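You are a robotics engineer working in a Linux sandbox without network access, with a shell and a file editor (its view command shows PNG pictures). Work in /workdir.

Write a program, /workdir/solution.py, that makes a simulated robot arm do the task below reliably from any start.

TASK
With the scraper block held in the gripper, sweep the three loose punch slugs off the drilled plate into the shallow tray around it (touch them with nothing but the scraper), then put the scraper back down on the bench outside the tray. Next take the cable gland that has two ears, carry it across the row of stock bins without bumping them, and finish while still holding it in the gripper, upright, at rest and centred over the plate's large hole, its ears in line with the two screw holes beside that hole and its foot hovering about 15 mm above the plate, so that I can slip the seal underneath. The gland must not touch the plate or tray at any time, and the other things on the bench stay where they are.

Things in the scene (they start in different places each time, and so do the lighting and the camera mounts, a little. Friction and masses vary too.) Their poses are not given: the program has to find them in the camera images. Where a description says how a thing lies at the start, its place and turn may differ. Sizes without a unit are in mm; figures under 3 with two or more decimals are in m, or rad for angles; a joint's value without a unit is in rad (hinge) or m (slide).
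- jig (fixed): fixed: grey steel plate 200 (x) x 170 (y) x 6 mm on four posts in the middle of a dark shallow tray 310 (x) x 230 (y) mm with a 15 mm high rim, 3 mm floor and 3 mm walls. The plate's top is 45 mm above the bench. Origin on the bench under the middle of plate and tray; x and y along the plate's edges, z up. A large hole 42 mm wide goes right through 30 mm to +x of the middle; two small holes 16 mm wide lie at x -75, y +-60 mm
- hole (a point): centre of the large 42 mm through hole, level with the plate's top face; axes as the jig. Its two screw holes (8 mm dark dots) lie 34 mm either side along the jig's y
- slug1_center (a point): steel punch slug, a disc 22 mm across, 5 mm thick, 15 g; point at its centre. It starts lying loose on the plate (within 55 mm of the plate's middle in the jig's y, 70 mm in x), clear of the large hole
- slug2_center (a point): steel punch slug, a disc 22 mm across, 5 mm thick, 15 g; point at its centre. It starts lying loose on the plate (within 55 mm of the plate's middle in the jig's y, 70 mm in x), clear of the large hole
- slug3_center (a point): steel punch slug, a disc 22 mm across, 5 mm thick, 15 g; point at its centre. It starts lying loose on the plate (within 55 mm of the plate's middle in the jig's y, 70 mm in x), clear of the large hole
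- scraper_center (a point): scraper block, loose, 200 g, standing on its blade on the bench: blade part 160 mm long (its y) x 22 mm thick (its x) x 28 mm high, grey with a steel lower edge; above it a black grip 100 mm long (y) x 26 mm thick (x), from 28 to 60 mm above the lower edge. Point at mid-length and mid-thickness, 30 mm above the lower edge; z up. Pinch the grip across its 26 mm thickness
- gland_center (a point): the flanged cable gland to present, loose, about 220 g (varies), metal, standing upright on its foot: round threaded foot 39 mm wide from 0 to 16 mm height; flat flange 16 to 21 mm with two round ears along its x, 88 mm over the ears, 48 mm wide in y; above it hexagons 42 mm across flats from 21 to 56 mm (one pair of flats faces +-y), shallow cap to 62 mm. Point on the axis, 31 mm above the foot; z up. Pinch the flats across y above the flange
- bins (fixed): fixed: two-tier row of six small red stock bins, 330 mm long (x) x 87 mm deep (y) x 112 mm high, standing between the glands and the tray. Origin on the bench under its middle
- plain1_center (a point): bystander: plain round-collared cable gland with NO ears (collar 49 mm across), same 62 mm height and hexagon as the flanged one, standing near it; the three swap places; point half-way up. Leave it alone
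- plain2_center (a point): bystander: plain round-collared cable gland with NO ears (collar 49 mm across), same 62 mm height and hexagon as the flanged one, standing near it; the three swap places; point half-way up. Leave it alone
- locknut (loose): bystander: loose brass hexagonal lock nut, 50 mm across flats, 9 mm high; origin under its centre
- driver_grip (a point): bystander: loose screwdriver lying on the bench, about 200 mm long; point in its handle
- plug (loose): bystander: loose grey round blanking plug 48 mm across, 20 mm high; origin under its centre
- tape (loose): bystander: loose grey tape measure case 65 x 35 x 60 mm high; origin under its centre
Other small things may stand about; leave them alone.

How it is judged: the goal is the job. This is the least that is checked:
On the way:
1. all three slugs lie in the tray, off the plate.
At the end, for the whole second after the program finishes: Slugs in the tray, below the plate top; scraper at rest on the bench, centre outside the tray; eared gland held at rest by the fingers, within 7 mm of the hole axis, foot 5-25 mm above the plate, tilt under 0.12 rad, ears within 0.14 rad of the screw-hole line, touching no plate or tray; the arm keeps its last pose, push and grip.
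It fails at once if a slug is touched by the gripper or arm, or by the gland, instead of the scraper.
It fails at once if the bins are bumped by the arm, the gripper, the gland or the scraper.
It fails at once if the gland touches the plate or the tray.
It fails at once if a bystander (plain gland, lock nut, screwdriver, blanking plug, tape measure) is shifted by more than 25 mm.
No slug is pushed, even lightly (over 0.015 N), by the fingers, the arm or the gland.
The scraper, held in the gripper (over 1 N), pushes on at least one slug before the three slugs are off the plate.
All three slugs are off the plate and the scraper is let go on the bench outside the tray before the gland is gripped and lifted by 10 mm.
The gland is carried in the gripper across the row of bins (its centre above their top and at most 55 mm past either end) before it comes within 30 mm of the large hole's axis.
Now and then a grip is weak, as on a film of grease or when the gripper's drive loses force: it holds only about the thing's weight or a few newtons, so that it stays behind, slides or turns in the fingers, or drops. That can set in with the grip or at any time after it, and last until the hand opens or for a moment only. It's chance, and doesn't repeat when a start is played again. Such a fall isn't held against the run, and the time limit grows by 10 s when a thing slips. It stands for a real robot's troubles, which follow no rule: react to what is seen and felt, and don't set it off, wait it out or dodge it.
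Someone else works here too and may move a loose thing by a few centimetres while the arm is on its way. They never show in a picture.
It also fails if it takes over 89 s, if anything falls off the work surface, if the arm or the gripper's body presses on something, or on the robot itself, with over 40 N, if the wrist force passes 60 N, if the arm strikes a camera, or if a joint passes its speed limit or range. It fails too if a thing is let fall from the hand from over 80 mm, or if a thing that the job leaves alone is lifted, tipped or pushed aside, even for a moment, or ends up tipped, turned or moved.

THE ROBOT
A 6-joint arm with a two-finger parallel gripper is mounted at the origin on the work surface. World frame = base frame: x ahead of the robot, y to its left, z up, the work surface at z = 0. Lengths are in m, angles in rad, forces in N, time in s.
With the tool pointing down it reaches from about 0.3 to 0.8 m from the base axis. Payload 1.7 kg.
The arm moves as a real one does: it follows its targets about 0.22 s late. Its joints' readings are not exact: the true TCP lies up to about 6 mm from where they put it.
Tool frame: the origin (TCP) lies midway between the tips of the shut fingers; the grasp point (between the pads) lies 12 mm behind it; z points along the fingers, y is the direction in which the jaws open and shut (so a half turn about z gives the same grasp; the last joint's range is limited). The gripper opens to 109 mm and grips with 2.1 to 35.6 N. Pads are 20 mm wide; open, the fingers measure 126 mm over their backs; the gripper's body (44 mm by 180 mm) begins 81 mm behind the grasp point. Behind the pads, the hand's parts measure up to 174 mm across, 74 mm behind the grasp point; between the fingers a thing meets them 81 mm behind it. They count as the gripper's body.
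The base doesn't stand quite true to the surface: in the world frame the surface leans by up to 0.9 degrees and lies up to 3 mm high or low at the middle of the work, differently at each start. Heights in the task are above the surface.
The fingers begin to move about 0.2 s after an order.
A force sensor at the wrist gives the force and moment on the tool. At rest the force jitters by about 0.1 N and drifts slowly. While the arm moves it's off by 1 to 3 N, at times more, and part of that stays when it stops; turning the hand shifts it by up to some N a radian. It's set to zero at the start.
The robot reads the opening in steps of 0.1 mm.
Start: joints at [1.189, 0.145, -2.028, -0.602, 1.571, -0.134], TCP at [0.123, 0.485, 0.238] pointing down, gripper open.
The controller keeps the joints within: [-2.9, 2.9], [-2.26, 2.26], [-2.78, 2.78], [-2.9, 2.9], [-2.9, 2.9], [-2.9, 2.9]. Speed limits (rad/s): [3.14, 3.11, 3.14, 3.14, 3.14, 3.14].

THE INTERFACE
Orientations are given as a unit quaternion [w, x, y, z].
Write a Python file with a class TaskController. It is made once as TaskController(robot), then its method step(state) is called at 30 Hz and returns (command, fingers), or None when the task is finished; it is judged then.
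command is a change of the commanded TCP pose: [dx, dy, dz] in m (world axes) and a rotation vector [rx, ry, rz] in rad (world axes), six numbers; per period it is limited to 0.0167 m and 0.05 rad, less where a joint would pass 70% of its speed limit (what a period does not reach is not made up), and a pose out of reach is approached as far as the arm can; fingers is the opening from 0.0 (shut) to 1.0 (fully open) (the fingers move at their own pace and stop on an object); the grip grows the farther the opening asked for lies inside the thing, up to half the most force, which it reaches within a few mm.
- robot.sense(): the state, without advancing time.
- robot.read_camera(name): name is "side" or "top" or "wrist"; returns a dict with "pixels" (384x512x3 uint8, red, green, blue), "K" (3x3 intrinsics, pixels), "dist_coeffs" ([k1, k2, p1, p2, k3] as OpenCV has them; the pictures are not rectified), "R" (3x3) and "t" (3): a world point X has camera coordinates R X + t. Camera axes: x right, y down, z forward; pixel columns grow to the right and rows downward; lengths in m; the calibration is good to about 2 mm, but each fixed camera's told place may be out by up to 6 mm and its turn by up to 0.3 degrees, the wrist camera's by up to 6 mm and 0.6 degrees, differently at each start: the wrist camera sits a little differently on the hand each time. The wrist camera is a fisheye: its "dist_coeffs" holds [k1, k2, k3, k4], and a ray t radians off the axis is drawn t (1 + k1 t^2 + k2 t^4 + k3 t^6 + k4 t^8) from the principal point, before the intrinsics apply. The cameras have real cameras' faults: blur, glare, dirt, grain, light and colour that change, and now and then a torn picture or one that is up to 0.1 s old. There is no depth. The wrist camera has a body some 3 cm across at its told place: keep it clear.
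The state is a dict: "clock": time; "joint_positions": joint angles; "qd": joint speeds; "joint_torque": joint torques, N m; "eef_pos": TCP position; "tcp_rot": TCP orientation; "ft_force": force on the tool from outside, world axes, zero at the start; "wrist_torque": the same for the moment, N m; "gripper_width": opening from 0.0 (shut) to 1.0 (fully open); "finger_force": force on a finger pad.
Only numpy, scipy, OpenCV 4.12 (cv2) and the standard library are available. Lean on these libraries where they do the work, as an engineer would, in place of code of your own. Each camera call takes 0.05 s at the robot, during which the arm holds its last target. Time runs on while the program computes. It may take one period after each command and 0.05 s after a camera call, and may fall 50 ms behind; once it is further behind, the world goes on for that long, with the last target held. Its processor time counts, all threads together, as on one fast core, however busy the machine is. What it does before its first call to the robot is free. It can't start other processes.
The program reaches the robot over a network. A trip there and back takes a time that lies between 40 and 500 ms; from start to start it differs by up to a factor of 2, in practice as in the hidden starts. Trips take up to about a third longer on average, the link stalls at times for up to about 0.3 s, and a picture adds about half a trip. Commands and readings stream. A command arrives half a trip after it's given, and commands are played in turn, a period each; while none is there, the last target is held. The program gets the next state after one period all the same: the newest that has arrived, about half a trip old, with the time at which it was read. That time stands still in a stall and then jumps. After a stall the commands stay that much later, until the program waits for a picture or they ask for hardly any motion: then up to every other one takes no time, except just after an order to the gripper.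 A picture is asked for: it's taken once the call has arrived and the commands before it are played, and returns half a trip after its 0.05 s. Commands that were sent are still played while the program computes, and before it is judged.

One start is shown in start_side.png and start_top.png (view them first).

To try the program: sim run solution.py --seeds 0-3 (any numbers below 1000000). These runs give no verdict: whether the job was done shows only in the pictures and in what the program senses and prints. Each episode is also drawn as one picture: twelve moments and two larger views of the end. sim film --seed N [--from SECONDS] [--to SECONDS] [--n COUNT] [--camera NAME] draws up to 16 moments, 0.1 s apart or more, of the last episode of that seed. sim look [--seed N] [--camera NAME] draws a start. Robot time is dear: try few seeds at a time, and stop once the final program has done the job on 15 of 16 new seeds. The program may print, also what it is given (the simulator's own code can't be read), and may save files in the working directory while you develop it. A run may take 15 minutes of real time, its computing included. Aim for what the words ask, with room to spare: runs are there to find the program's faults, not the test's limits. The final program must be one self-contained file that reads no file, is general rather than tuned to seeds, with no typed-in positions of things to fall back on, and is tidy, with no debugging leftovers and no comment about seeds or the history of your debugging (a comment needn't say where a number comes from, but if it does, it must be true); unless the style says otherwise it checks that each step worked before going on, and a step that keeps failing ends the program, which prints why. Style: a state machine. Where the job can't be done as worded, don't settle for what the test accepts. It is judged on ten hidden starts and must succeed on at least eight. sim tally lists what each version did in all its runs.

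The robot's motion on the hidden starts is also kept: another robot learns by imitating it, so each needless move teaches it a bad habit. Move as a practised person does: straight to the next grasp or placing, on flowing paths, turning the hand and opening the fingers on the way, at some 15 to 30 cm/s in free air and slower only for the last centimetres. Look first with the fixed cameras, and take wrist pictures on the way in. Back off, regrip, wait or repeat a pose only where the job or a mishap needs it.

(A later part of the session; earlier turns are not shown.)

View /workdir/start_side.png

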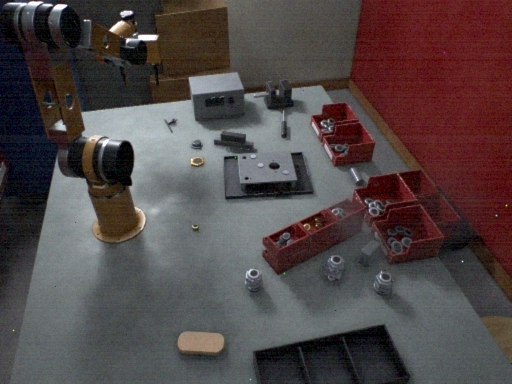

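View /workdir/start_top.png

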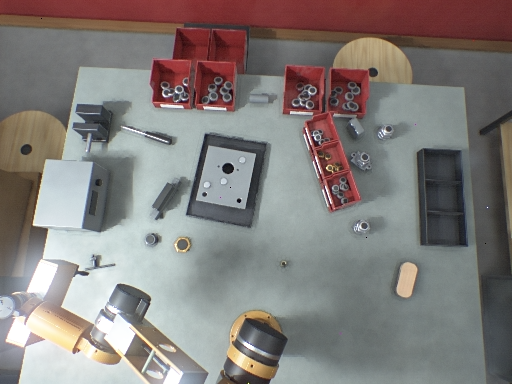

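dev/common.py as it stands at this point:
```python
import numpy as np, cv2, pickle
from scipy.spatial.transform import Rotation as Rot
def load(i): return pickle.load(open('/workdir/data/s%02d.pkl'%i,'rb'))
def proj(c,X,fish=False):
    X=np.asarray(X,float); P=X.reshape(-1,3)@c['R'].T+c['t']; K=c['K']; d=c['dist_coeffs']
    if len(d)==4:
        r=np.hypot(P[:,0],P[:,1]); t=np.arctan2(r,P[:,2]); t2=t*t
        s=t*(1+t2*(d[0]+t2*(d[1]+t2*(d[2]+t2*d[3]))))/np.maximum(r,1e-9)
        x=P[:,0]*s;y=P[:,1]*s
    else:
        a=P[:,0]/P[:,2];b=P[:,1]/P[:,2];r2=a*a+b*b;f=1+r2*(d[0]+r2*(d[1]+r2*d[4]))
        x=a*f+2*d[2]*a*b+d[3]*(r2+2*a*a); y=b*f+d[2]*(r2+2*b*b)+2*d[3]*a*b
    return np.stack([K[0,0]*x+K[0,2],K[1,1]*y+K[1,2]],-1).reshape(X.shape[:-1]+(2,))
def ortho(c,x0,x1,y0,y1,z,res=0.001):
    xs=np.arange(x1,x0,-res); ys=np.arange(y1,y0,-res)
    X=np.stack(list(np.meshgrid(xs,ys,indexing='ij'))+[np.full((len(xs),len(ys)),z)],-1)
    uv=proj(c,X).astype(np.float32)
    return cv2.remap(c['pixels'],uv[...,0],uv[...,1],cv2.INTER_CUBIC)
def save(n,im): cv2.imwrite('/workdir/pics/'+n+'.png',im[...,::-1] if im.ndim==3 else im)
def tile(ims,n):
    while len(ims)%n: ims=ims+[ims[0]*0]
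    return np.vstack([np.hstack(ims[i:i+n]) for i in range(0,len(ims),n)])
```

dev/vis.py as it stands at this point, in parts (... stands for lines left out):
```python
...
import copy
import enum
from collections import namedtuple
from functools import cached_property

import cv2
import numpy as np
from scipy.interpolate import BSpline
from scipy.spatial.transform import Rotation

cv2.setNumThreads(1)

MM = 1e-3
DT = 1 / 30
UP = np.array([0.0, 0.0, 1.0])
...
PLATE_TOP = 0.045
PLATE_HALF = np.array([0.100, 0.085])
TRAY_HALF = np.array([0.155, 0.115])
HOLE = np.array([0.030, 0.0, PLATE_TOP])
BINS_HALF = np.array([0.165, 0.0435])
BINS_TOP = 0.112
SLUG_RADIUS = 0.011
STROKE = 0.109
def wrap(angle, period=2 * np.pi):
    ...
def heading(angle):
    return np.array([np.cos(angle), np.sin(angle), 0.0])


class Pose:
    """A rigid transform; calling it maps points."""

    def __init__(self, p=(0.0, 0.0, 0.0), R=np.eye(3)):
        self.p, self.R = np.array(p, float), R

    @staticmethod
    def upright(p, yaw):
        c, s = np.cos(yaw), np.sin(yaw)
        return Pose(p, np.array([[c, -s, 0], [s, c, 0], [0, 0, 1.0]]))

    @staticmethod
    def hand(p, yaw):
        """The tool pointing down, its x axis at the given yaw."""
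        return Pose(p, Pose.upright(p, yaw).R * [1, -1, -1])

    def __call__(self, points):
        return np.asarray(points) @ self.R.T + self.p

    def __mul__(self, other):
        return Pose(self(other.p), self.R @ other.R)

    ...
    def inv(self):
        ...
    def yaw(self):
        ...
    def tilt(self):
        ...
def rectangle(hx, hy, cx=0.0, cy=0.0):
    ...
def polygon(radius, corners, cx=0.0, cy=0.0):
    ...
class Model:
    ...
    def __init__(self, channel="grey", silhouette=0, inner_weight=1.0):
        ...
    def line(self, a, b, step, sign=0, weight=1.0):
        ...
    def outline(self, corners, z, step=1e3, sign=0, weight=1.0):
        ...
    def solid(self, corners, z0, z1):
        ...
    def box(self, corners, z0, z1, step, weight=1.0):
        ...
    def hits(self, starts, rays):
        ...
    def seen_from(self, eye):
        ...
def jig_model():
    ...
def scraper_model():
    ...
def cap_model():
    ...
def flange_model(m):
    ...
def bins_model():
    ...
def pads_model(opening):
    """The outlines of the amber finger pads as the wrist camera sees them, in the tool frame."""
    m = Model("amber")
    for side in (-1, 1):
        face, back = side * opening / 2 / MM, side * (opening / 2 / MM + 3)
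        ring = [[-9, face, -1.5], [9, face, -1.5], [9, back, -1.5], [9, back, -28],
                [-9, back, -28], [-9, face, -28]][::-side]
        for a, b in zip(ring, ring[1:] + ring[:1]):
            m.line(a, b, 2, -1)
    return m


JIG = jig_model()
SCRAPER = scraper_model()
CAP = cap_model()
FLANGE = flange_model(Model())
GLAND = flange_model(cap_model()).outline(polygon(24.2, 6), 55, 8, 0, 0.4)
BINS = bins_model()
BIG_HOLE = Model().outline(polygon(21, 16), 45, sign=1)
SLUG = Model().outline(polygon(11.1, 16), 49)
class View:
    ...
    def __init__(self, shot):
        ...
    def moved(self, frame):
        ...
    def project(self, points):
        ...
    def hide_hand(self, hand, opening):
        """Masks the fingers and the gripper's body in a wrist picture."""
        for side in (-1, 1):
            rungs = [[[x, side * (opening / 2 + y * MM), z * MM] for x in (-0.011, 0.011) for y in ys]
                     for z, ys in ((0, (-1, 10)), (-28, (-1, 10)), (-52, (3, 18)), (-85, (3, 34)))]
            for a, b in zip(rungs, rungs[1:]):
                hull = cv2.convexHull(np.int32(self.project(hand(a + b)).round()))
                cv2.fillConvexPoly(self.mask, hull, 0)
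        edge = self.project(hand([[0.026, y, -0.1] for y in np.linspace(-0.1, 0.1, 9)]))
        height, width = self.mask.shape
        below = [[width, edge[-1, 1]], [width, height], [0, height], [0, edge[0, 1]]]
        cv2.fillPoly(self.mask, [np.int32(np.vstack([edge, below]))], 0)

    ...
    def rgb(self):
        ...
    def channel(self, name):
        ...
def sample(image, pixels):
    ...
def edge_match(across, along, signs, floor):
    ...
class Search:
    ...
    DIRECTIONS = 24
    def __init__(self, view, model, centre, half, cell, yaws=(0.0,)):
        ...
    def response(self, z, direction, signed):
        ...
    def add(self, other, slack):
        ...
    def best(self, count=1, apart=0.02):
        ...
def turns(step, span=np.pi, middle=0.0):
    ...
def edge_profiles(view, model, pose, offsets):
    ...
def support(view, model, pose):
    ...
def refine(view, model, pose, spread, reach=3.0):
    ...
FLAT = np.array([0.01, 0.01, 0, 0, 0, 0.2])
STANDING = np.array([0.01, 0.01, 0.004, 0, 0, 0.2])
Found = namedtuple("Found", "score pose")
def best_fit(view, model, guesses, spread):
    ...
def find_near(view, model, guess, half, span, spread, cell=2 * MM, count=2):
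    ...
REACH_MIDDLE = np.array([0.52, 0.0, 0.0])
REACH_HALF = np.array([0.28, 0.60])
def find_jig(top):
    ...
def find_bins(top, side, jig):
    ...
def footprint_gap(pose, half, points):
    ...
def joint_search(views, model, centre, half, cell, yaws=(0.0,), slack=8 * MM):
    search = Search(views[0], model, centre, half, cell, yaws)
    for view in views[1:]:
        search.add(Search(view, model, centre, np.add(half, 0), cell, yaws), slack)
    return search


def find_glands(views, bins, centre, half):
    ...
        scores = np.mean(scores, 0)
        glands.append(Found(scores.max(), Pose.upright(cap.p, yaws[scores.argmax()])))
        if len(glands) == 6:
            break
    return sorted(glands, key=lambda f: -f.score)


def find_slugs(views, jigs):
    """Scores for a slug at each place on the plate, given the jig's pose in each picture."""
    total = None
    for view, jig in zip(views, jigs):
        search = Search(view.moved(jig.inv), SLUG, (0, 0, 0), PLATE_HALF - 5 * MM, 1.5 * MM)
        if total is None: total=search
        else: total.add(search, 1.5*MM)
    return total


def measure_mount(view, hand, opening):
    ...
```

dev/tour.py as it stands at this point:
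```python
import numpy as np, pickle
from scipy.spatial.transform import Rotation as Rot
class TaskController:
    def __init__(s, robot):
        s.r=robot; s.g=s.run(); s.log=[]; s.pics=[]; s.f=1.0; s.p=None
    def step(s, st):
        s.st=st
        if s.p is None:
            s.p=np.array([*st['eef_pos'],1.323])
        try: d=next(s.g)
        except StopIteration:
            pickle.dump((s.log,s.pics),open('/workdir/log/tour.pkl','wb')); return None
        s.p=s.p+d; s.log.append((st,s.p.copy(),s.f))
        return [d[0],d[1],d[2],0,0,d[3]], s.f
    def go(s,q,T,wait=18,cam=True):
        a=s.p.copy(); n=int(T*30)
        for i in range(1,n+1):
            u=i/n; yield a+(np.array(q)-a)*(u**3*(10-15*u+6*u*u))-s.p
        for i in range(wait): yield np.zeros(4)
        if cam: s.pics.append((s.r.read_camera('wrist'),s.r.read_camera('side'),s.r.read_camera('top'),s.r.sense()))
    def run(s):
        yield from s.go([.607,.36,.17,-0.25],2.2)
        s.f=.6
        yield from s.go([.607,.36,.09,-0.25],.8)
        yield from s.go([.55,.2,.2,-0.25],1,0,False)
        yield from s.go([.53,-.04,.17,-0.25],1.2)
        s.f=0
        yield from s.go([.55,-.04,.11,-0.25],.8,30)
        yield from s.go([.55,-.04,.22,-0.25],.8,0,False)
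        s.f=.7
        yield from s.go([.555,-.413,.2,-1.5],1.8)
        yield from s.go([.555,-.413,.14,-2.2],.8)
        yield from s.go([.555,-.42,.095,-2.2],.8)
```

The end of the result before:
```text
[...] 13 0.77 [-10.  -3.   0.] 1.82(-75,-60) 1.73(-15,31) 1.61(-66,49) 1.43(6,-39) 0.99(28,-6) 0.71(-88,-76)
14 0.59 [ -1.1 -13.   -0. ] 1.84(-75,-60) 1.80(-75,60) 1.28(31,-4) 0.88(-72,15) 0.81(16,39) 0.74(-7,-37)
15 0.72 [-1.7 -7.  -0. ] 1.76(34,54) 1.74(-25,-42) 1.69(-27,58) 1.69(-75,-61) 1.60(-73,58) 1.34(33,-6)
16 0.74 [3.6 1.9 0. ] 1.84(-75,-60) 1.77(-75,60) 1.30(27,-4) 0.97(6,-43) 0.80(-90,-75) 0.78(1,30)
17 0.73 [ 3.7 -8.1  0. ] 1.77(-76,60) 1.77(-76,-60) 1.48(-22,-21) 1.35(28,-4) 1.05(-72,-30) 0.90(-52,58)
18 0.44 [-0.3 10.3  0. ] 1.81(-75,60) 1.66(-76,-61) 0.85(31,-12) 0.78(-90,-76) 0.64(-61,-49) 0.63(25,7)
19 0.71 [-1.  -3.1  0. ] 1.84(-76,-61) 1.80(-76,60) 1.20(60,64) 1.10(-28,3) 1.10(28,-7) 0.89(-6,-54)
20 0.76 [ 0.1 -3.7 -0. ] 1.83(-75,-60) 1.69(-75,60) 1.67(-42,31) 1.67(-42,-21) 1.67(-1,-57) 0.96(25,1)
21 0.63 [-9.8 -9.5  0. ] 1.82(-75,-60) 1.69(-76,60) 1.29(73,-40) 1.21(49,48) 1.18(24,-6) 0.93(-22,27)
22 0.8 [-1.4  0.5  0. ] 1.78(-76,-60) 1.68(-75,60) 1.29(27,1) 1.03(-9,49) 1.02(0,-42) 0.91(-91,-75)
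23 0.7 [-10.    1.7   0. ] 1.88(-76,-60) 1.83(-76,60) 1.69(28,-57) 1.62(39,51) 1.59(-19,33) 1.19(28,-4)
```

```bash
cd /workdir/dev; python3 - <<'E'
s=open('vis.py').read()
# hand frame is z up
a=s.index('    @staticmethod\n    def hand'); b=s.index('    def __call__')
s=s[:a]+s[b:]
s=s.replace("from scipy.interpolate import BSpline\n","")
s=s.replace('''as the wrist camera sees them, in the tool frame."""''','''as the wrist camera sees them, in the hand frame."""''')
s=s.replace('''[[-9, face, -1.5], [9, face, -1.5], [9, back, -1.5], [9, back, -28],
                [-9, back, -28], [-9, face, -28]][::-side]''','''[[-9, face, 4], [9, face, 4], [9, back, 4], [9, back, 30.5],
                [-9, back, 30.5], [-9, face, 30.5]][::side]''')
s=s.replace("((0, (-1, 10)), (-28, (-1, 10)), (-52, (3, 18)), (-85, (3, 34)))","((2, (0, 10)), (30, (0, 10)), (52, (3, 18)), (85, (3, 34)))")
s=s.replace("[[0.026, y, -0.1] for y in np.linspace(-0.1, 0.1, 9)]","[[0.025, y, 0.092] for y in np.linspace(0.1, -0.1, 9)]")
a=s.index('def find_slugs')
s=s[:a]+'''def find_slugs(view, jig):
    """The places of the slugs on the plate, in the jig's frame."""
    search = Search(view.moved(jig.inv), SLUG, (0, 0, 0), PLATE_HALF - 2 * MM, 1.2 * MM)
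    return search.best(5, 0.018)


def measure_mount(view, opening):
    """Where the pads seem to be in a wrist picture, given in the hand frame by the told mount."""
    pads = pads_model(opening)
    shifts = np.arange(-8, 8.1, 2) * MM
    guesses = [Pose((x, y, 0)) for x in shifts for y in shifts]
    guess = max(guesses, key=lambda pose: support(view, pads, pose))
    return best_fit(view, pads, [(0, guess)], [0.005, 0.005, 0.005, 0, 0, 0.005])
'''
s=s.replace("np.add(half, 0)","half")
open('vis.py','w').write(s)
E
cat > ctl.py <<'E'


# ---------------------------------------------------------------- paths

FAST = 0.28
SLOW = 0.07
TURN_RATE = 1.25
ACCELERATION = 0.7

# A path runs to p and yaw at up to speed, and rounds that corner over up to blend.
Way = namedtuple("Way", "p yaw speed blend", defaults=(FAST, 0.0))


def at_height(p, z):
    return np.array([p[0], p[1], z])


def plan_path(start, ways, first_speed=0.0, last_speed=0.0):
    """The targets (x, y, z, yaw), one per period, of a flowing move along the ways."""
    knots = np.array([[*start, ways[0].speed]] + [[*w.p, w.yaw, w.speed] for w in ways])
    lengths = np.linalg.norm(np.diff(knots[:, :3], axis=0), axis=1) + 1e-9
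    blends = np.array([0.0] + [w.blend for w in ways[:-1]] + [0.0])
    shrink = np.minimum(1, lengths / (blends[:-1] + blends[1:] + 1e-9))
    u = np.linspace(0, 1, 40)[:, None]
    pieces, begin = [], knots[0]
    for i in range(1, len(knots)):
        corner = knots[i]
        end = corner + (knots[i - 1] - corner) * blends[i] * shrink[i - 1] / lengths[i - 1]
        end[4] = begin[4] = corner[4]
        pieces.append(begin + (end - begin) * u)
        begin = corner.copy()
        if blends[i]:
            begin += (knots[i + 1] - corner) * blends[i] * shrink[i] / lengths[i]
            begin[4] = knots[i + 1, 4]
            pieces.append(end * (1 - u) ** 2 + 2 * corner * u * (1 - u) + begin * u ** 2)
    curve = np.vstack(pieces)
    scale = [1, 1, 1, 0.1]  # a turn counts as the arc it draws 0.1 m from the axis
    arc = np.r_[0, np.linalg.norm(np.diff(curve[:, :4], axis=0) * scale, axis=1).cumsum()]
    if arc[-1] < 1e-5:
        return curve[-1:, :4]
    even, ds = np.linspace(0, arc[-1], max(12, int(arc[-1] / 0.002)), retstep=True)
    curve = np.transpose([np.interp(even, arc, column) for column in curve.T])
    slope = np.gradient(curve[:, :4], ds, axis=0)
    bend = np.linalg.norm(np.gradient(slope * scale, ds, axis=0), axis=1)
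    speed = np.min([curve[:, 4] / (np.linalg.norm(slope[:, :3], axis=1) + 1e-9),
                    TURN_RATE / (np.abs(slope[:, 3]) + 1e-9),
                    np.sqrt(1.5 * ACCELERATION / (bend + 1e-9))], axis=0)
    speed[0], speed[-1] = min(speed[0], first_speed), min(speed[-1], last_speed)
    gain = 2 * ACCELERATION * even
    squared = np.minimum(np.minimum.accumulate(speed ** 2 - gain) + gain,
                         np.minimum.accumulate((speed ** 2 + gain)[::-1])[::-1] - gain)
    speed = np.sqrt(np.maximum(squared, 0))
    times = np.r_[0, (2 * ds / (speed[1:] + speed[:-1])).cumsum()]
    ticks = np.linspace(0, times[-1], int(np.ceil(times[-1] / DT)) + 1)[1:]
    return np.transpose([np.interp(ticks, times, column) for column in curve[:, :4].T])


def yaw_choices(yaw, place, period=np.pi):
    """The turns of the hand, a period apart, that the last joint can make at a place."""
    outward = np.arctan2(place[1], place[0]) - 0.13
    yaws = outward + wrap(yaw - outward, period) + period * np.arange(-3, 4)
    return yaws[np.abs(yaws - outward) < 2.5]


def nearest(values, value):
    return values[np.argmin(np.abs(values - value))]


# ---------------------------------------------------------------- the job

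class State(enum.Enum):
    SURVEY = enum.auto()
    REACH_SCRAPER = enum.auto()
    GRIP_SCRAPER = enum.auto()
    CARRY_SCRAPER = enum.auto()
    SWEEP = enum.auto()
    CHECK_PLATE = enum.auto()
    PUT_SCRAPER_DOWN = enum.auto()
    REACH_GLAND = enum.auto()
    GRIP_GLAND = enum.auto()
    CARRY_GLAND = enum.auto()
    PRESENT = enum.auto()
    DONE = enum.auto()


class Failure(Exception):
    """The job can't go on."""


class Dropped(Exception):
    """The fingers have lost what they held."""


SCRAPER_WIDTH, SCRAPER_GRIP = 0.026, 0.033
GLAND_WIDTH, GLAND_GRIP = 0.042, 0.035
HOVER = 0.015


class TaskController:
    def __init__(self, robot):
        self.robot = robot
        self.state = State.SURVEY
        self.sensed = None
        self.target = np.zeros(4)
        self.opening = STROKE
        self.held_width = None
        self.machine = self.run()

    def step(self, state):
        self.sensed = state
        move = next(self.machine, None)
        if move is None:
            return None
        self.target = self.target + move
        return [*move[:3], 0.0, 0.0, move[3]], self.opening / STROKE

    def run(self):
        while self.state is not State.DONE:
            try:
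                self.state = yield from getattr(self, self.state.name.lower())()
            except Dropped:
                print("dropped", self.state)
                yield from self.wait(1.0)
                self.look(); self.robot.read_camera("top"); self.robot.read_camera("side")
                return
            except Failure as failure:
                print(f"Stopped in {self.state.name}: {failure}")
                return

    # ---- sensing

    @property
    def hand(self):
        """The hand frame: the tool frame turned over, so that z is up."""
        R = Rotation.from_quat(self.sensed["tcp_rot"], scalar_first=True).as_matrix()
        return Pose(self.sensed["eef_pos"], R * [1, -1, -1])

    @property
    def width(self):
        return self.sensed["gripper_width"] * STROKE

    @property
    def force(self):
        return np.asarray(self.sensed["ft_force"])

    @property
    def place(self):
        return self.target[:3]

    @property
    def yaw(self):
        return self.target[3]

    def look(self):
        """A wrist picture, corrected for the camera's mount, and the hand's pose at the time."""
        view = View(self.robot.read_camera("wrist"))
        self.sensed = self.robot.sense()
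        hand = view.pose * self.told_mount.inv
        view.pose = hand * self.mount
        view.hide_hand(hand, self.width)
        return view, hand

    # ---- moving

    def tick(self, move=np.zeros(4)):
        if self.held_width and self.width < self.held_width - 0.006:
            raise Dropped
        yield move

    def wait(self, seconds):
        for _ in range(round(seconds / DT)):
            yield np.zeros(4)

    def follow(self, *ways, first_speed=0.0, last_speed=0.0, stop=None):
        """Moves along the ways; returns False if stop() cut the move short."""
        for target in plan_path(self.target, ways, first_speed, last_speed):
            if stop and stop():
                return False
            yield from self.tick(target - self.target)
        return True

    def settle(self, tolerance=1.5 * MM):
        for _ in range(30):
            if np.linalg.norm(self.hand.p - self.place) < tolerance:
                break
            yield from self.tick()

    def touch_down(self, z):
        """Lowers the held thing, expected to land with the TCP at z, until it is felt to."""
        forces = []
        while self.place[2] > z - 0.012:
            forces.append(self.force[2])
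            if len(forces) > 3 and forces[-1] > np.median(forces[-15:]) + 2.5:
                self.free_force = np.median(forces[-15:])
                yield from self.tick(np.array([0, 0, self.hand.p[2] - 0.5 * MM - self.place[2], 0]))
                return True
            speed = np.clip((self.place[2] - z - 0.002) * 5, 0.012, 0.1)
            yield from self.tick(np.array([0, 0, -speed * DT, 0]))
        return False

    def close_on(self, width):
        self.opening = 0.0
        for _ in range(45):
            yield from self.tick()
            if self.sensed["finger_force"] > 12 or self.width < width - 0.006:
                break
        self.held_width = width
        return abs(self.width - width) < 0.003

    # ---- states

    def survey(self):
        top, side = (View(self.robot.read_camera(name)) for name in ("top", "side"))
        wrist = View(self.robot.read_camera("wrist"))
        self.sensed = self.robot.sense()
        self.target = np.array([*self.hand.p, self.hand.yaw])
        self.told_mount = self.hand.inv * wrist.pose
        self.mount = measure_mount(wrist.moved(self.hand.inv), self.width).pose.inv * self.told_mount
        self.jig = find_jig(top).pose
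        self.bins = find_bins(top, side, self.jig).pose
        centre, half = (0.52, 0.34, 0), (0.26, 0.2)
        search = joint_search([top, side], SCRAPER, centre, half, 3.5 * MM, turns(0.075))
        self.scraper = [p for _, p in search.best(8, 0.06)
                        if footprint_gap(self.jig, TRAY_HALF, p.p) > 0][0]
        self.glands = find_glands([top, side], self.bins, [.52, -.3, 0], [.28, .32])
        self.gland = self.glands[0].pose
        yield from self.tick()
        return State.REACH_SCRAPER

    def reach_scraper(self):
        yaw = nearest(yaw_choices(self.scraper.yaw + np.pi / 2, self.scraper.p), self.yaw)
        self.opening = 0.075
        yield from self.follow(Way(at_height(self.scraper.p, 0.18), yaw, FAST, 0.07),
                               Way(at_height(self.scraper.p, 0.105), yaw), last_speed=0.05)
        for _ in range(3):
            view, _ = self.look()
            found = find_near(view, SCRAPER, self.scraper, 0.06, 1.0, STANDING, 2.5 * MM)
            self.note("scraper", view, SCRAPER, found)
            self.scraper = found.pose
            yaw = self.yaw + wrap(self.scraper.yaw + np.pi / 2 - self.yaw, np.pi)
            if np.linalg.norm((self.scraper.p - self.place)[:2]) < 0.02:
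                return State.GRIP_SCRAPER
            yield from self.follow(Way(at_height(self.scraper.p, 0.10), yaw))
        raise Failure("scraper keeps moving")

    def grip_scraper(self):
        yaw = self.yaw + wrap(self.scraper.yaw + np.pi / 2 - self.yaw, np.pi)
        grip = self.scraper.p + SCRAPER_GRIP * UP
        yield from self.follow(Way(grip + 0.04 * UP, yaw, 0.15, 0.015), Way(grip, yaw, 0.1), first_speed=0.05)
        ok = yield from self.close_on(SCRAPER_WIDTH)
        self.home = self.target.copy()
        return State.CARRY_SCRAPER

    def carry_scraper(self):
        start = self.jig([0.102, 0, PLATE_TOP + SCRAPER_GRIP])
        yaw = nearest(yaw_choices(self.jig.yaw + np.pi / 2, start), self.yaw)
        high = start[2] + 0.04
        yield from self.follow(Way(at_height(self.place, high), self.yaw, FAST, 0.045),
                               Way(at_height(start, high), yaw, FAST, 0.02),
                               Way(at_height(start, high - 0.015), yaw))
        yield from self.settle(0.008)
        view, hand = self.look()
        found = find_near(view, JIG, self.jig, 0.025, 0.08, STANDING, 3 * MM, 1)
        self.note("jig", view, JIG, found)
        self.jig = found.pose
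        held = best_fit(view.moved(hand.inv), SCRAPER, [(0, Pose.upright((0, 0, -SCRAPER_GRIP), np.pi / 2))],
                        [0.004, 0.001, 0.004, 0, 0.02, 0.01])
        self.note("held", view.moved(hand.inv), SCRAPER, held)
        print([("%.2f" % a, (p.p[:2] * 1e3).round()) for a, p in find_slugs(view, self.jig)])
        return State.SWEEP

    def sweep(self):
        start = self.jig([0.102, 0, PLATE_TOP + SCRAPER_GRIP])
        yaw = self.yaw + wrap(self.jig.yaw + np.pi / 2 - self.yaw, np.pi)
        yield from self.follow(Way(start + 0.008 * UP, yaw, 0.1), last_speed=0.03)
        if not (yield from self.touch_down(start[2])):
            raise Failure("no plate")
        print("touch", (self.hand.p[2] - start[2]) * 1e3)
        end = self.jig([-0.094, 0, 0])
        last = self.target
        for target in plan_path(self.target, [Way(at_height(end, self.place[2]), yaw, 0.09)]):
            move, last = target - last, target
            move[2] = np.clip(0.6 * MM * (self.force[2] - self.free_force - 3.0), -2 * MM, 6 * MM) * DT
            yield from self.tick(move)
        yield from self.settle(0.004)
        return State.CHECK_PLATE

    def check_plate(self):
        high = self.place[2] + 0.04
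        yield from self.follow(Way(at_height(self.place, high), self.yaw, FAST, 0.025),
                               Way(at_height(self.jig([-0.07, 0.05, 0]), high), self.yaw), last_speed=0.1)
        view, hand = self.look()
        found = find_near(view, JIG, self.jig, 0.02, 0.04, STANDING, 3 * MM, 1)
        self.note("jig", view, JIG, found)
        print([("%.2f" % a, (p.p[:2] * 1e3).round()) for a, p in find_slugs(view, found.pose)])
        return State.PUT_SCRAPER_DOWN

    def put_scraper_down(self):
        yield from self.follow(Way(at_height(self.home, self.place[2]), self.home[3], FAST, 0.045),
                               Way(self.home[:3] + 0.008 * UP, self.home[3]), first_speed=0.1, last_speed=0.03)
        yield from self.touch_down(self.home[2])
        print("touch", (self.hand.p[2] - self.home[2]) * 1e3)
        self.held_width, self.opening = None, 0.064
        while self.width < SCRAPER_WIDTH + 0.004:
            yield from self.tick()
        return State.REACH_GLAND

    def reach_gland(self):
        yaw = nearest(yaw_choices(self.gland.yaw, self.gland.p), self.yaw)
        yield from self.follow(Way(at_height(self.place, 0.19), self.yaw, FAST, 0.11),
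                               Way(at_height(self.gland.p, 0.19), yaw, FAST, 0.055),
                               Way(at_height(self.gland.p, 0.135), yaw), last_speed=0.05)
        for _ in range(3):
            view, _ = self.look()
            found = find_near(view, GLAND, self.gland, 0.05, np.pi, STANDING, 1.8 * MM)
            self.note("gland", view, GLAND, found)
            self.gland = found.pose
            yaw = self.yaw + wrap(self.gland.yaw - self.yaw, np.pi)
            if np.linalg.norm((self.gland.p - self.place)[:2]) < 0.02:
                return State.GRIP_GLAND
            yield from self.follow(Way(at_height(self.gland.p, 0.135), yaw))
        raise Failure("gland keeps moving")

    def grip_gland(self):
        yaw = self.yaw + wrap(self.gland.yaw - self.yaw, np.pi)
        grip = self.gland.p + GLAND_GRIP * UP
        yield from self.follow(Way(grip + 0.07 * UP, yaw, 0.18, 0.02), Way(grip + 0.03 * UP, yaw, 0.18), Way(grip, yaw, 0.1), first_speed=0.05)
        ok = yield from self.close_on(GLAND_WIDTH)
        return State.CARRY_GLAND

    def carry_gland(self):
        over = self.jig(HOLE) + (GLAND_GRIP + 0.04) * UP
        yaw = nearest(yaw_choices(self.jig.yaw + np.pi / 2, over), self.yaw)
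        high = BINS_TOP + GLAND_GRIP + 0.045
        yield from self.follow(Way(at_height(self.place, high), self.yaw, FAST, 0.04),
                               Way(at_height(over, high), yaw, FAST, 0.06), Way(over, yaw), last_speed=0.03)
        return State.PRESENT

    def present(self):
        for i in range(2):
            view, hand = self.look()
            found = find_near(view, JIG, self.jig, 0.02, 0.04, STANDING, 3 * MM, 1)
            self.note("jig", view, JIG, found)
            held = best_fit(view.moved(hand.inv), GLAND, [(0, Pose.upright((0, 0, -GLAND_GRIP), 0))],
                            [0.004, 0.001, 0.004, 0, 0.02, 0.02])
            self.note("held", view.moved(hand.inv), GLAND, held)
            gland = hand * held.pose
            error = found.pose(HOLE) + HOVER * UP - gland.p
            turn = wrap(found.pose.yaw + np.pi / 2 - gland.yaw, np.pi)
            print("error", (error * 1e3).round(1), round(turn, 3))
            if i == 0:
                yield from self.follow(Way(hand.p + error, self.yaw + wrap(hand.yaw + turn - self.yaw), 0.08))
                yield from self.settle()
        return State.DONE
E
cat > wrap.py <<'E'


import pickle, os, time
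_Base = TaskController
class _Robot:
    def __init__(s, r, owner): s.r, s.o = r, owner
    def sense(s): return s.r.sense()
    def read_camera(s, name):
        shot = s.r.read_camera(name); s.o._shots.append((name, s.o.state.name, s.r.sense(), shot)); return shot
class TaskController(_Base):
    def __init__(s, robot):
        s._shots, s._log, s._notes, s._last = [], [], [], None
        s._id = len([f for f in os.listdir('/workdir/log') if f.startswith('r')])
        open('/workdir/log/r%03d.pkl' % s._id, 'wb').close()
        super().__init__(_Robot(robot, s)); print('log', s._id)
    def note(s, name, view, model, found):
        print('   %.2f %s %.2f' % (s.sensed['clock'], name, found.score), (found.pose.p * 1e3).round(1), 'yaw %.3f tilt %.3f' % (found.pose.yaw, found.pose.tilt))
        e = model.seen_from(found.pose.inv(view.pose.p)); s._notes.append((len(s._shots) - 1, name, view.project(found.pose(e[e[:, 7] > 0, :3])), found.pose.p, found.pose.R, view.pose.p, view.pose.R, view.mask.astype(np.uint8)))
    def _save(s): pickle.dump((s._log, s._shots, s._notes), open('/workdir/log/r%03d.pkl' % s._id, 'wb'))
    def step(s, st):
        try: out = super().step(st)
        except Exception: s._save(); raise
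        if s.state != s._last: print('%.2f %s w=%.1f f=%.1f' % (st['clock'], s.state.name, st['gripper_width'] * 109, st['finger_force'])); s._last = s.state
        s._log.append((st, s.target.copy(), s.opening, s.state.name))
        if out is None:
            if FINAL_PICS:
                for n in ('side', 'top'): s.robot.read_camera(n)
            s._save()
        return out
FINAL_PICS = False
E
cat > go.sh <<'E'
cd /workdir; cat dev/vis.py dev/ctl.py dev/wrap.py > dev/try.py; sim run dev/try.py --seeds $1
E
cat > show.py <<'E'
from common import *
import sys
def L(i): return pickle.load(open('/workdir/log/r%03d.pkl'%i,'rb'))
if __name__=='__main__':
  out=[]
  for i in map(int,sys.argv[1:]):
    log,shots,notes=L(i)
    for k,(name,state,st,sh) in enumerate(shots):
        if k<3: continue
        o=np.array([106,80]) if name=='wrist' else np.array([110,90]); f=1.6*1
        im=cv2.resize(sh['pixels'][o[1]:o[1]+200,o[0]:o[0]+300],None,fx=f,fy=f,interpolation=cv2.INTER_CUBIC)
        for n in notes:
            if n[0]==k:
                for u in n[2]: cv2.circle(im,tuple(np.int32((u-o+.5)*f)),0,(0,255,0),-1)
        cv2.putText(im,'%d %s %.1f'%(i,state,st['clock']),(4,14),0,.5,(255,255,0)); out.append(im)
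  save('a',tile(out,4))
E
sh go.sh 0-1; python3 show.py 0 1
```

View /workdir/pics/a.png

```text
seed 0: ran (10.9 s, 0.39 s of it while the program computed)
  peaks (forces smoothed over 0.04 s; joint_speed as a share of its limit): {'wrist_N': 9.92, 'joint_speed': 0.21}
  printed:
    log 0
    0.00 SURVEY w=109.0 f=0.0
    0.89 REACH_SCRAPER w=109.0 f=0.0
       3.42 scraper 0.56 [589.8 363.5  -4.9] yaw -0.247 tilt 0.000
    3.23 GRIP_SCRAPER w=75.1 f=0.0
    4.85 CARRY_SCRAPER w=26.0 f=17.8
       7.60 jig 0.85 [529.  -33.9   2.5] yaw -0.278 tilt 0.000
       7.60 held 0.73 [  3.   -0.5 -32.7] yaw 1.580 tilt 0.018
    [('0.70', array([-72.,  60.])), ('0.66', array([60., 54.])), ('0.66', array([-71., -56.])), ('0.55', array([42., 10.])), ('0.52', array([-42., -29.]))]
    7.41 SWEEP w=26.0 f=17.8
    Stopped in SWEEP: no plate
seed 1: ran (25.2 s, 0.38 s of it while the program computed)
  peaks (forces smoothed over 0.04 s; joint_speed as a share of its limit): {'wrist_N': 10.75, 'joint_speed': 0.43}
  printed:
    log 1
    0.00 SURVEY w=109.0 f=0.0
    0.93 REACH_SCRAPER w=109.0 f=0.0
       2.77 scraper 0.52 [337.6 286.1  -4.3] yaw -0.536 tilt 0.000
    2.52 GRIP_SCRAPER w=75.1 f=0.0
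    4.21 CARRY_SCRAPER w=26.0 f=17.7
       6.87 jig 0.71 [582.1  35.6  -1. ] yaw 0.244 tilt 0.000
       6.87 held 0.78 [  0.3  -0.1 -32.8] yaw 1.559 tilt 0.030
    [('0.52', array([41.,  8.])), ('0.40', array([ 90., -12.])), ('0.40', array([-86.,  73.])), ('0.39', array([-73.,  60.])), ('0.39', array([25., -2.]))]
    6.67 SWEEP w=26.0 f=17.8
    touch -7.0938177104301054
    11.41 CHECK_PLATE w=26.0 f=17.8
       12.28 jig 0.61 [582.3  35.2  -7.3] yaw 0.245 tilt 0.000
    [('0.59', array([ 24., -10.])), ('0.52', array([24., 12.])), ('0.39', array([-92.,  -7.])), ('0.36', array([-90., -44.])), ('0.35', array([40.,  1.]))]
    12.07 PUT_SCRAPER_DOWN w=26.0 f=17.8
    touch 2.4409379687086417
    14.94 REACH_GLAND w=30.3 f=0.0
       18.35 gland 0.68 [ 336.3 -347.4    3.3] yaw 0.596 tilt 0.000
    18.09 GRIP_GLAND w=64.0 f=0.0
    19.72 CARRY_GLAND w=42.0 f=17.7
       22.82 jig 0.71 [ 5.807e+02  3.490e+01 -4.000e-01] yaw 0.244 tilt 0.000
       22.82 held 0.75 [ -0.2  -0.5 -35.2] yaw 0.008 tilt 0.007
    error [  4.3   6.3 -46.8] 0.009
    22.61 PRESENT w=42.0 f=17.7
       23.86 jig 0.71 [581.2  34.7  -2.8] yaw 0.242 tilt 0.000
       23.86 held 0.78 [ -1.8  -0.3 -37. ] yaw -0.004 tilt 0.017
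    error [-0.3  1.2 -1.8] 0.01
    23.65 DONE w=42.0 f=17.7
seed 0 drawn, picture: /workdir/pics/film_27_0.png
seed 1 drawn, picture: /workdir/pics/film_27_1.png
2 run
```

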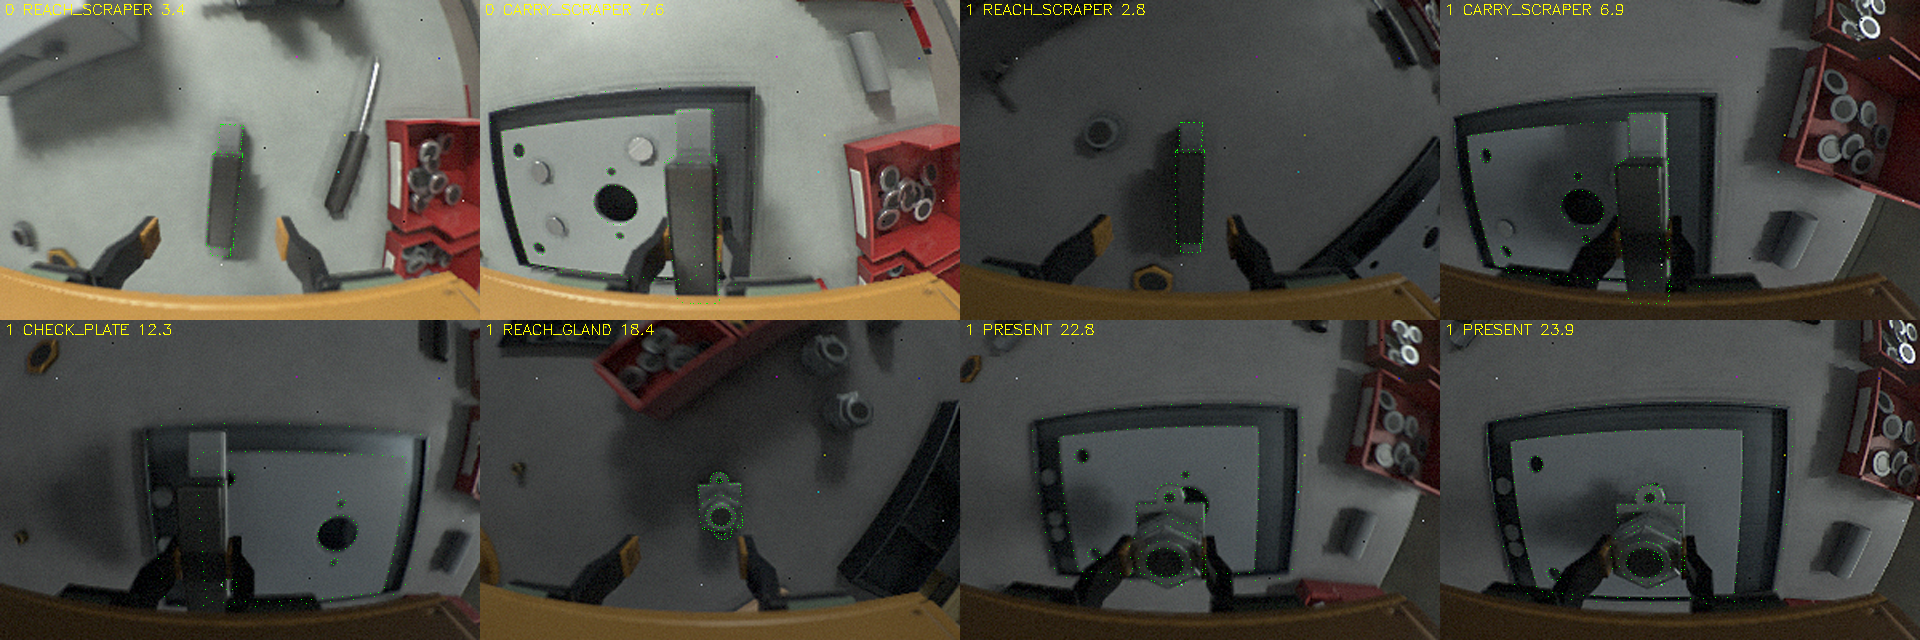

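```bash
cd /workdir/dev; cat > plot.py <<'E'
from show import *
def plot(i,t0,t1,W=1900):
    log,shots,notes=L(i); t=np.array([l[0]['clock'] for l in log]); k=(t>=t0)&(t<=t1); log=[l for l,a in zip(log,k) if a]; t=t[k]
    P=np.array([l[0]['eef_pos'] for l in log]); T=np.array([l[1] for l in log]); F=np.array([l[0]['ft_force'] for l in log]); M=np.array([l[0]['wrist_torque'] for l in log])
    v=np.r_[0,0,np.linalg.norm(P[2:]-P[:-2],axis=1)/np.maximum(t[2:]-t[:-2],.03)]
    rows=[('z mm',[P[:,2]*1e3,T[:,2]*1e3]),('F',list((F-[*F[0,:2],0]).T)),('speed',[v]),('w,ff',[np.array([l[0]['gripper_width']*109 for l in log]).clip(0,60),np.array([l[0]['finger_force'] for l in log])])]
    out=[]
    for n,ys in rows:
        im=np.full((200,W,3),255,np.uint8); lo,hi=min(y.min() for y in ys),max(y.max() for y in ys)+1e-6
        X=(t-t[0])/(t[-1]-t[0])*(W-60)+55
        for s in range(int(t[0])+1,int(t[-1])+1):
            x=int(np.interp(s,t,X)); cv2.line(im,(x,0),(x,200),(220,220,220)); cv2.putText(im,str(s),(x,195),0,.4,(0,0,0))
        for a in np.linspace(lo,hi,5):
            y=int(185-(a-lo)/(hi-lo)*170); cv2.line(im,(50,y),(W,y),(220,220,220)); cv2.putText(im,'%.2f'%a,(0,y),0,.4,(0,0,0))
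        for y,c in zip(ys,[(255,0,0),(0,160,0),(0,0,255)]): cv2.polylines(im,[np.int32(np.c_[X,185-(y-lo)/(hi-lo)*170])],False,c,1,cv2.LINE_AA)
        cv2.putText(im,'%d %s'%(i,n),(60,12),0,.5,(0,0,0)); out.append(im)
    return np.vstack(out)
if __name__=='__main__':
    a=list(map(float,sys.argv[1:])); save('b',np.vstack([plot(int(a[k]),a[k+1],a[k+2]) for k in range(0,len(a),3)]))
E
python3 plot.py 1 0 30 1 7 11.5; python3 -c "
from show import *
np.set_printoptions(precision=4,suppress=True,linewidth=200)
log,shots,notes=L(0)
for st,T,o,s in log[-50::2]: print(round(st['clock'],2),st['eef_pos'],T,st['ft_force'].round(1))
for i in (0,1):
  log,shots,notes=L(i)
  for n,s,st,sh in shots[2:]:
    c=-sh['R'].T@sh['t']; R=Rot.from_quat(st['tcp_rot'],scalar_first=True).as_matrix(); print(s,R.T@(c-st['eef_pos']),st['qd'])
"
```

View /workdir/pics/b.png

```text
7.84 [ 0.6365 -0.0634  0.1042] [ 0.6278 -0.062   0.0896  1.2934] [ 0.3  0.3 -1.8]
7.9 [ 0.6373 -0.0637  0.1045] [ 0.6271 -0.0618  0.0875  1.2931] [ 0.4  0.6 -1.2]
7.97 [ 0.6367 -0.0636  0.1029] [ 0.6271 -0.0618  0.086   1.2931] [-0.1 -0.2 -1.4]
8.04 [ 0.6338 -0.063   0.0987] [ 0.6271 -0.0618  0.0849  1.2931] [-0.2  0.3 -2.3]
8.11 [ 0.6311 -0.0624  0.0945] [ 0.6271 -0.0618  0.0841  1.2931] [-0.1 -0.  -1.6]
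8.18 [ 0.6294 -0.0621  0.0914] [ 0.6271 -0.0618  0.0833  1.2931] [-0.5  0.6 -1.9]
8.24 [ 0.6286 -0.0619  0.0892] [ 0.6271 -0.0618  0.0825  1.2931] [ 0.1  0.1 -1.5]
8.31 [ 0.6282 -0.0618  0.0877] [ 0.6271 -0.0618  0.0817  1.2931] [-0.1 -0.2 -1.8]
8.38 [ 0.6279 -0.0617  0.0865] [ 0.6271 -0.0618  0.0809  1.2931] [ 0.1 -0.4 -2.2]
8.44 [ 0.6278 -0.0617  0.0855] [ 0.6271 -0.0618  0.0801  1.2931] [-0.4 -0.1 -1.8]
8.51 [ 0.6277 -0.0617  0.0846] [ 0.6271 -0.0618  0.0793  1.2931] [ 0.1  0.7 -2. ]
8.57 [ 0.6276 -0.0617  0.0838] [ 0.6271 -0.0618  0.0785  1.2931] [ 0.5  0.1 -2.1]
8.64 [ 0.6275 -0.0617  0.0828] [ 0.6271 -0.0618  0.0777  1.2931] [-0.  -0.6 -2. ]
8.7 [ 0.6275 -0.0616  0.082 ] [ 0.6271 -0.0618  0.0769  1.2931] [ 0.2 -0.2 -1.7]
8.78 [ 0.6274 -0.0616  0.081 ] [ 0.6271 -0.0618  0.0761  1.2931] [ 1.1 -0.  -2. ]
8.84 [ 0.6274 -0.0616  0.0802] [ 0.6271 -0.0618  0.0753  1.2931] [-0.   0.1 -2. ]
8.91 [ 0.6273 -0.0616  0.0794] [ 0.6271 -0.0618  0.0745  1.2931] [ 0.  -0.3 -1.7]
8.96 [ 0.6274 -0.0616  0.0788] [ 0.6271 -0.0618  0.0737  1.2931] [ 0.1 -0.4 -1.8]
9.03 [ 0.6273 -0.0616  0.0779] [ 0.6271 -0.0618  0.0729  1.2931] [ 0.1 -0.4 -1.1]
9.1 [ 0.6273 -0.0616  0.077 ] [ 0.6271 -0.0618  0.0721  1.2931] [-0.2  0.  -1.8]
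9.16 [ 0.6273 -0.0616  0.0763] [ 0.6271 -0.0618  0.0713  1.2931] [ 0.4  0.1 -1.7]
9.22 [ 0.6273 -0.0616  0.0756] [ 0.6271 -0.0618  0.0705  1.2931] [-0.1 -0.2 -2.2]
9.3 [ 0.6273 -0.0616  0.0747] [ 0.6271 -0.0618  0.0697  1.2931] [ 0.2 -0.2 -1.9]
9.38 [ 0.6273 -0.0616  0.0738] [ 0.6271 -0.0618  0.0689  1.2931] [ 0.4  0.1 -1.7]
9.43 [ 0.6273 -0.0616  0.0731] [ 0.6271 -0.0618  0.0681  1.2931] [ 0.3  0.1 -1.6]
SURVEY [ 0.0708  0.0163 -0.1625] [-0.0002  0.0008  0.0011 -0.001   0.0006  0.0001]
REACH_SCRAPER [ 0.0711  0.0127 -0.1757] [-0.0232  0.2329  0.0117 -0.2203 -0.0008 -0.0387]
CARRY_SCRAPER [ 0.0716  0.0156 -0.1626] [-0.0115  0.0131  0.0119 -0.024   0.0006 -0.0159]
SURVEY [ 0.0708  0.0162 -0.1626] [ 0.0004 -0.002  -0.0013 -0.0007  0.0012  0.0013]
REACH_SCRAPER [ 0.0721  0.0123 -0.1775] [-0.0573  0.4089 -0.1166 -0.4948 -0.0008 -0.0348]
CARRY_SCRAPER [ 0.0715  0.0153 -0.1626] [-0.0064  0.0265  0.044   0.0034 -0.0004 -0.0332]
CHECK_PLATE [ 0.0581  0.0103 -0.1605] [0.273  0.0005 0.153  0.1404 0.0013 0.2261]
REACH_GLAND [ 0.0738  0.0105 -0.1735] [-0.0572  0.3702  0.0007 -0.3754  0.0009 -0.0275]
PRESENT [ 0.069   0.0137 -0.1732] [ 0.0295  0.2148  0.0016 -0.256  -0.0012 -0.0244]
PRESENT [ 0.0707  0.0162 -0.1627] [-0.0003  0.002  -0.0027 -0.0036 -0.0012  0.0007]
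```

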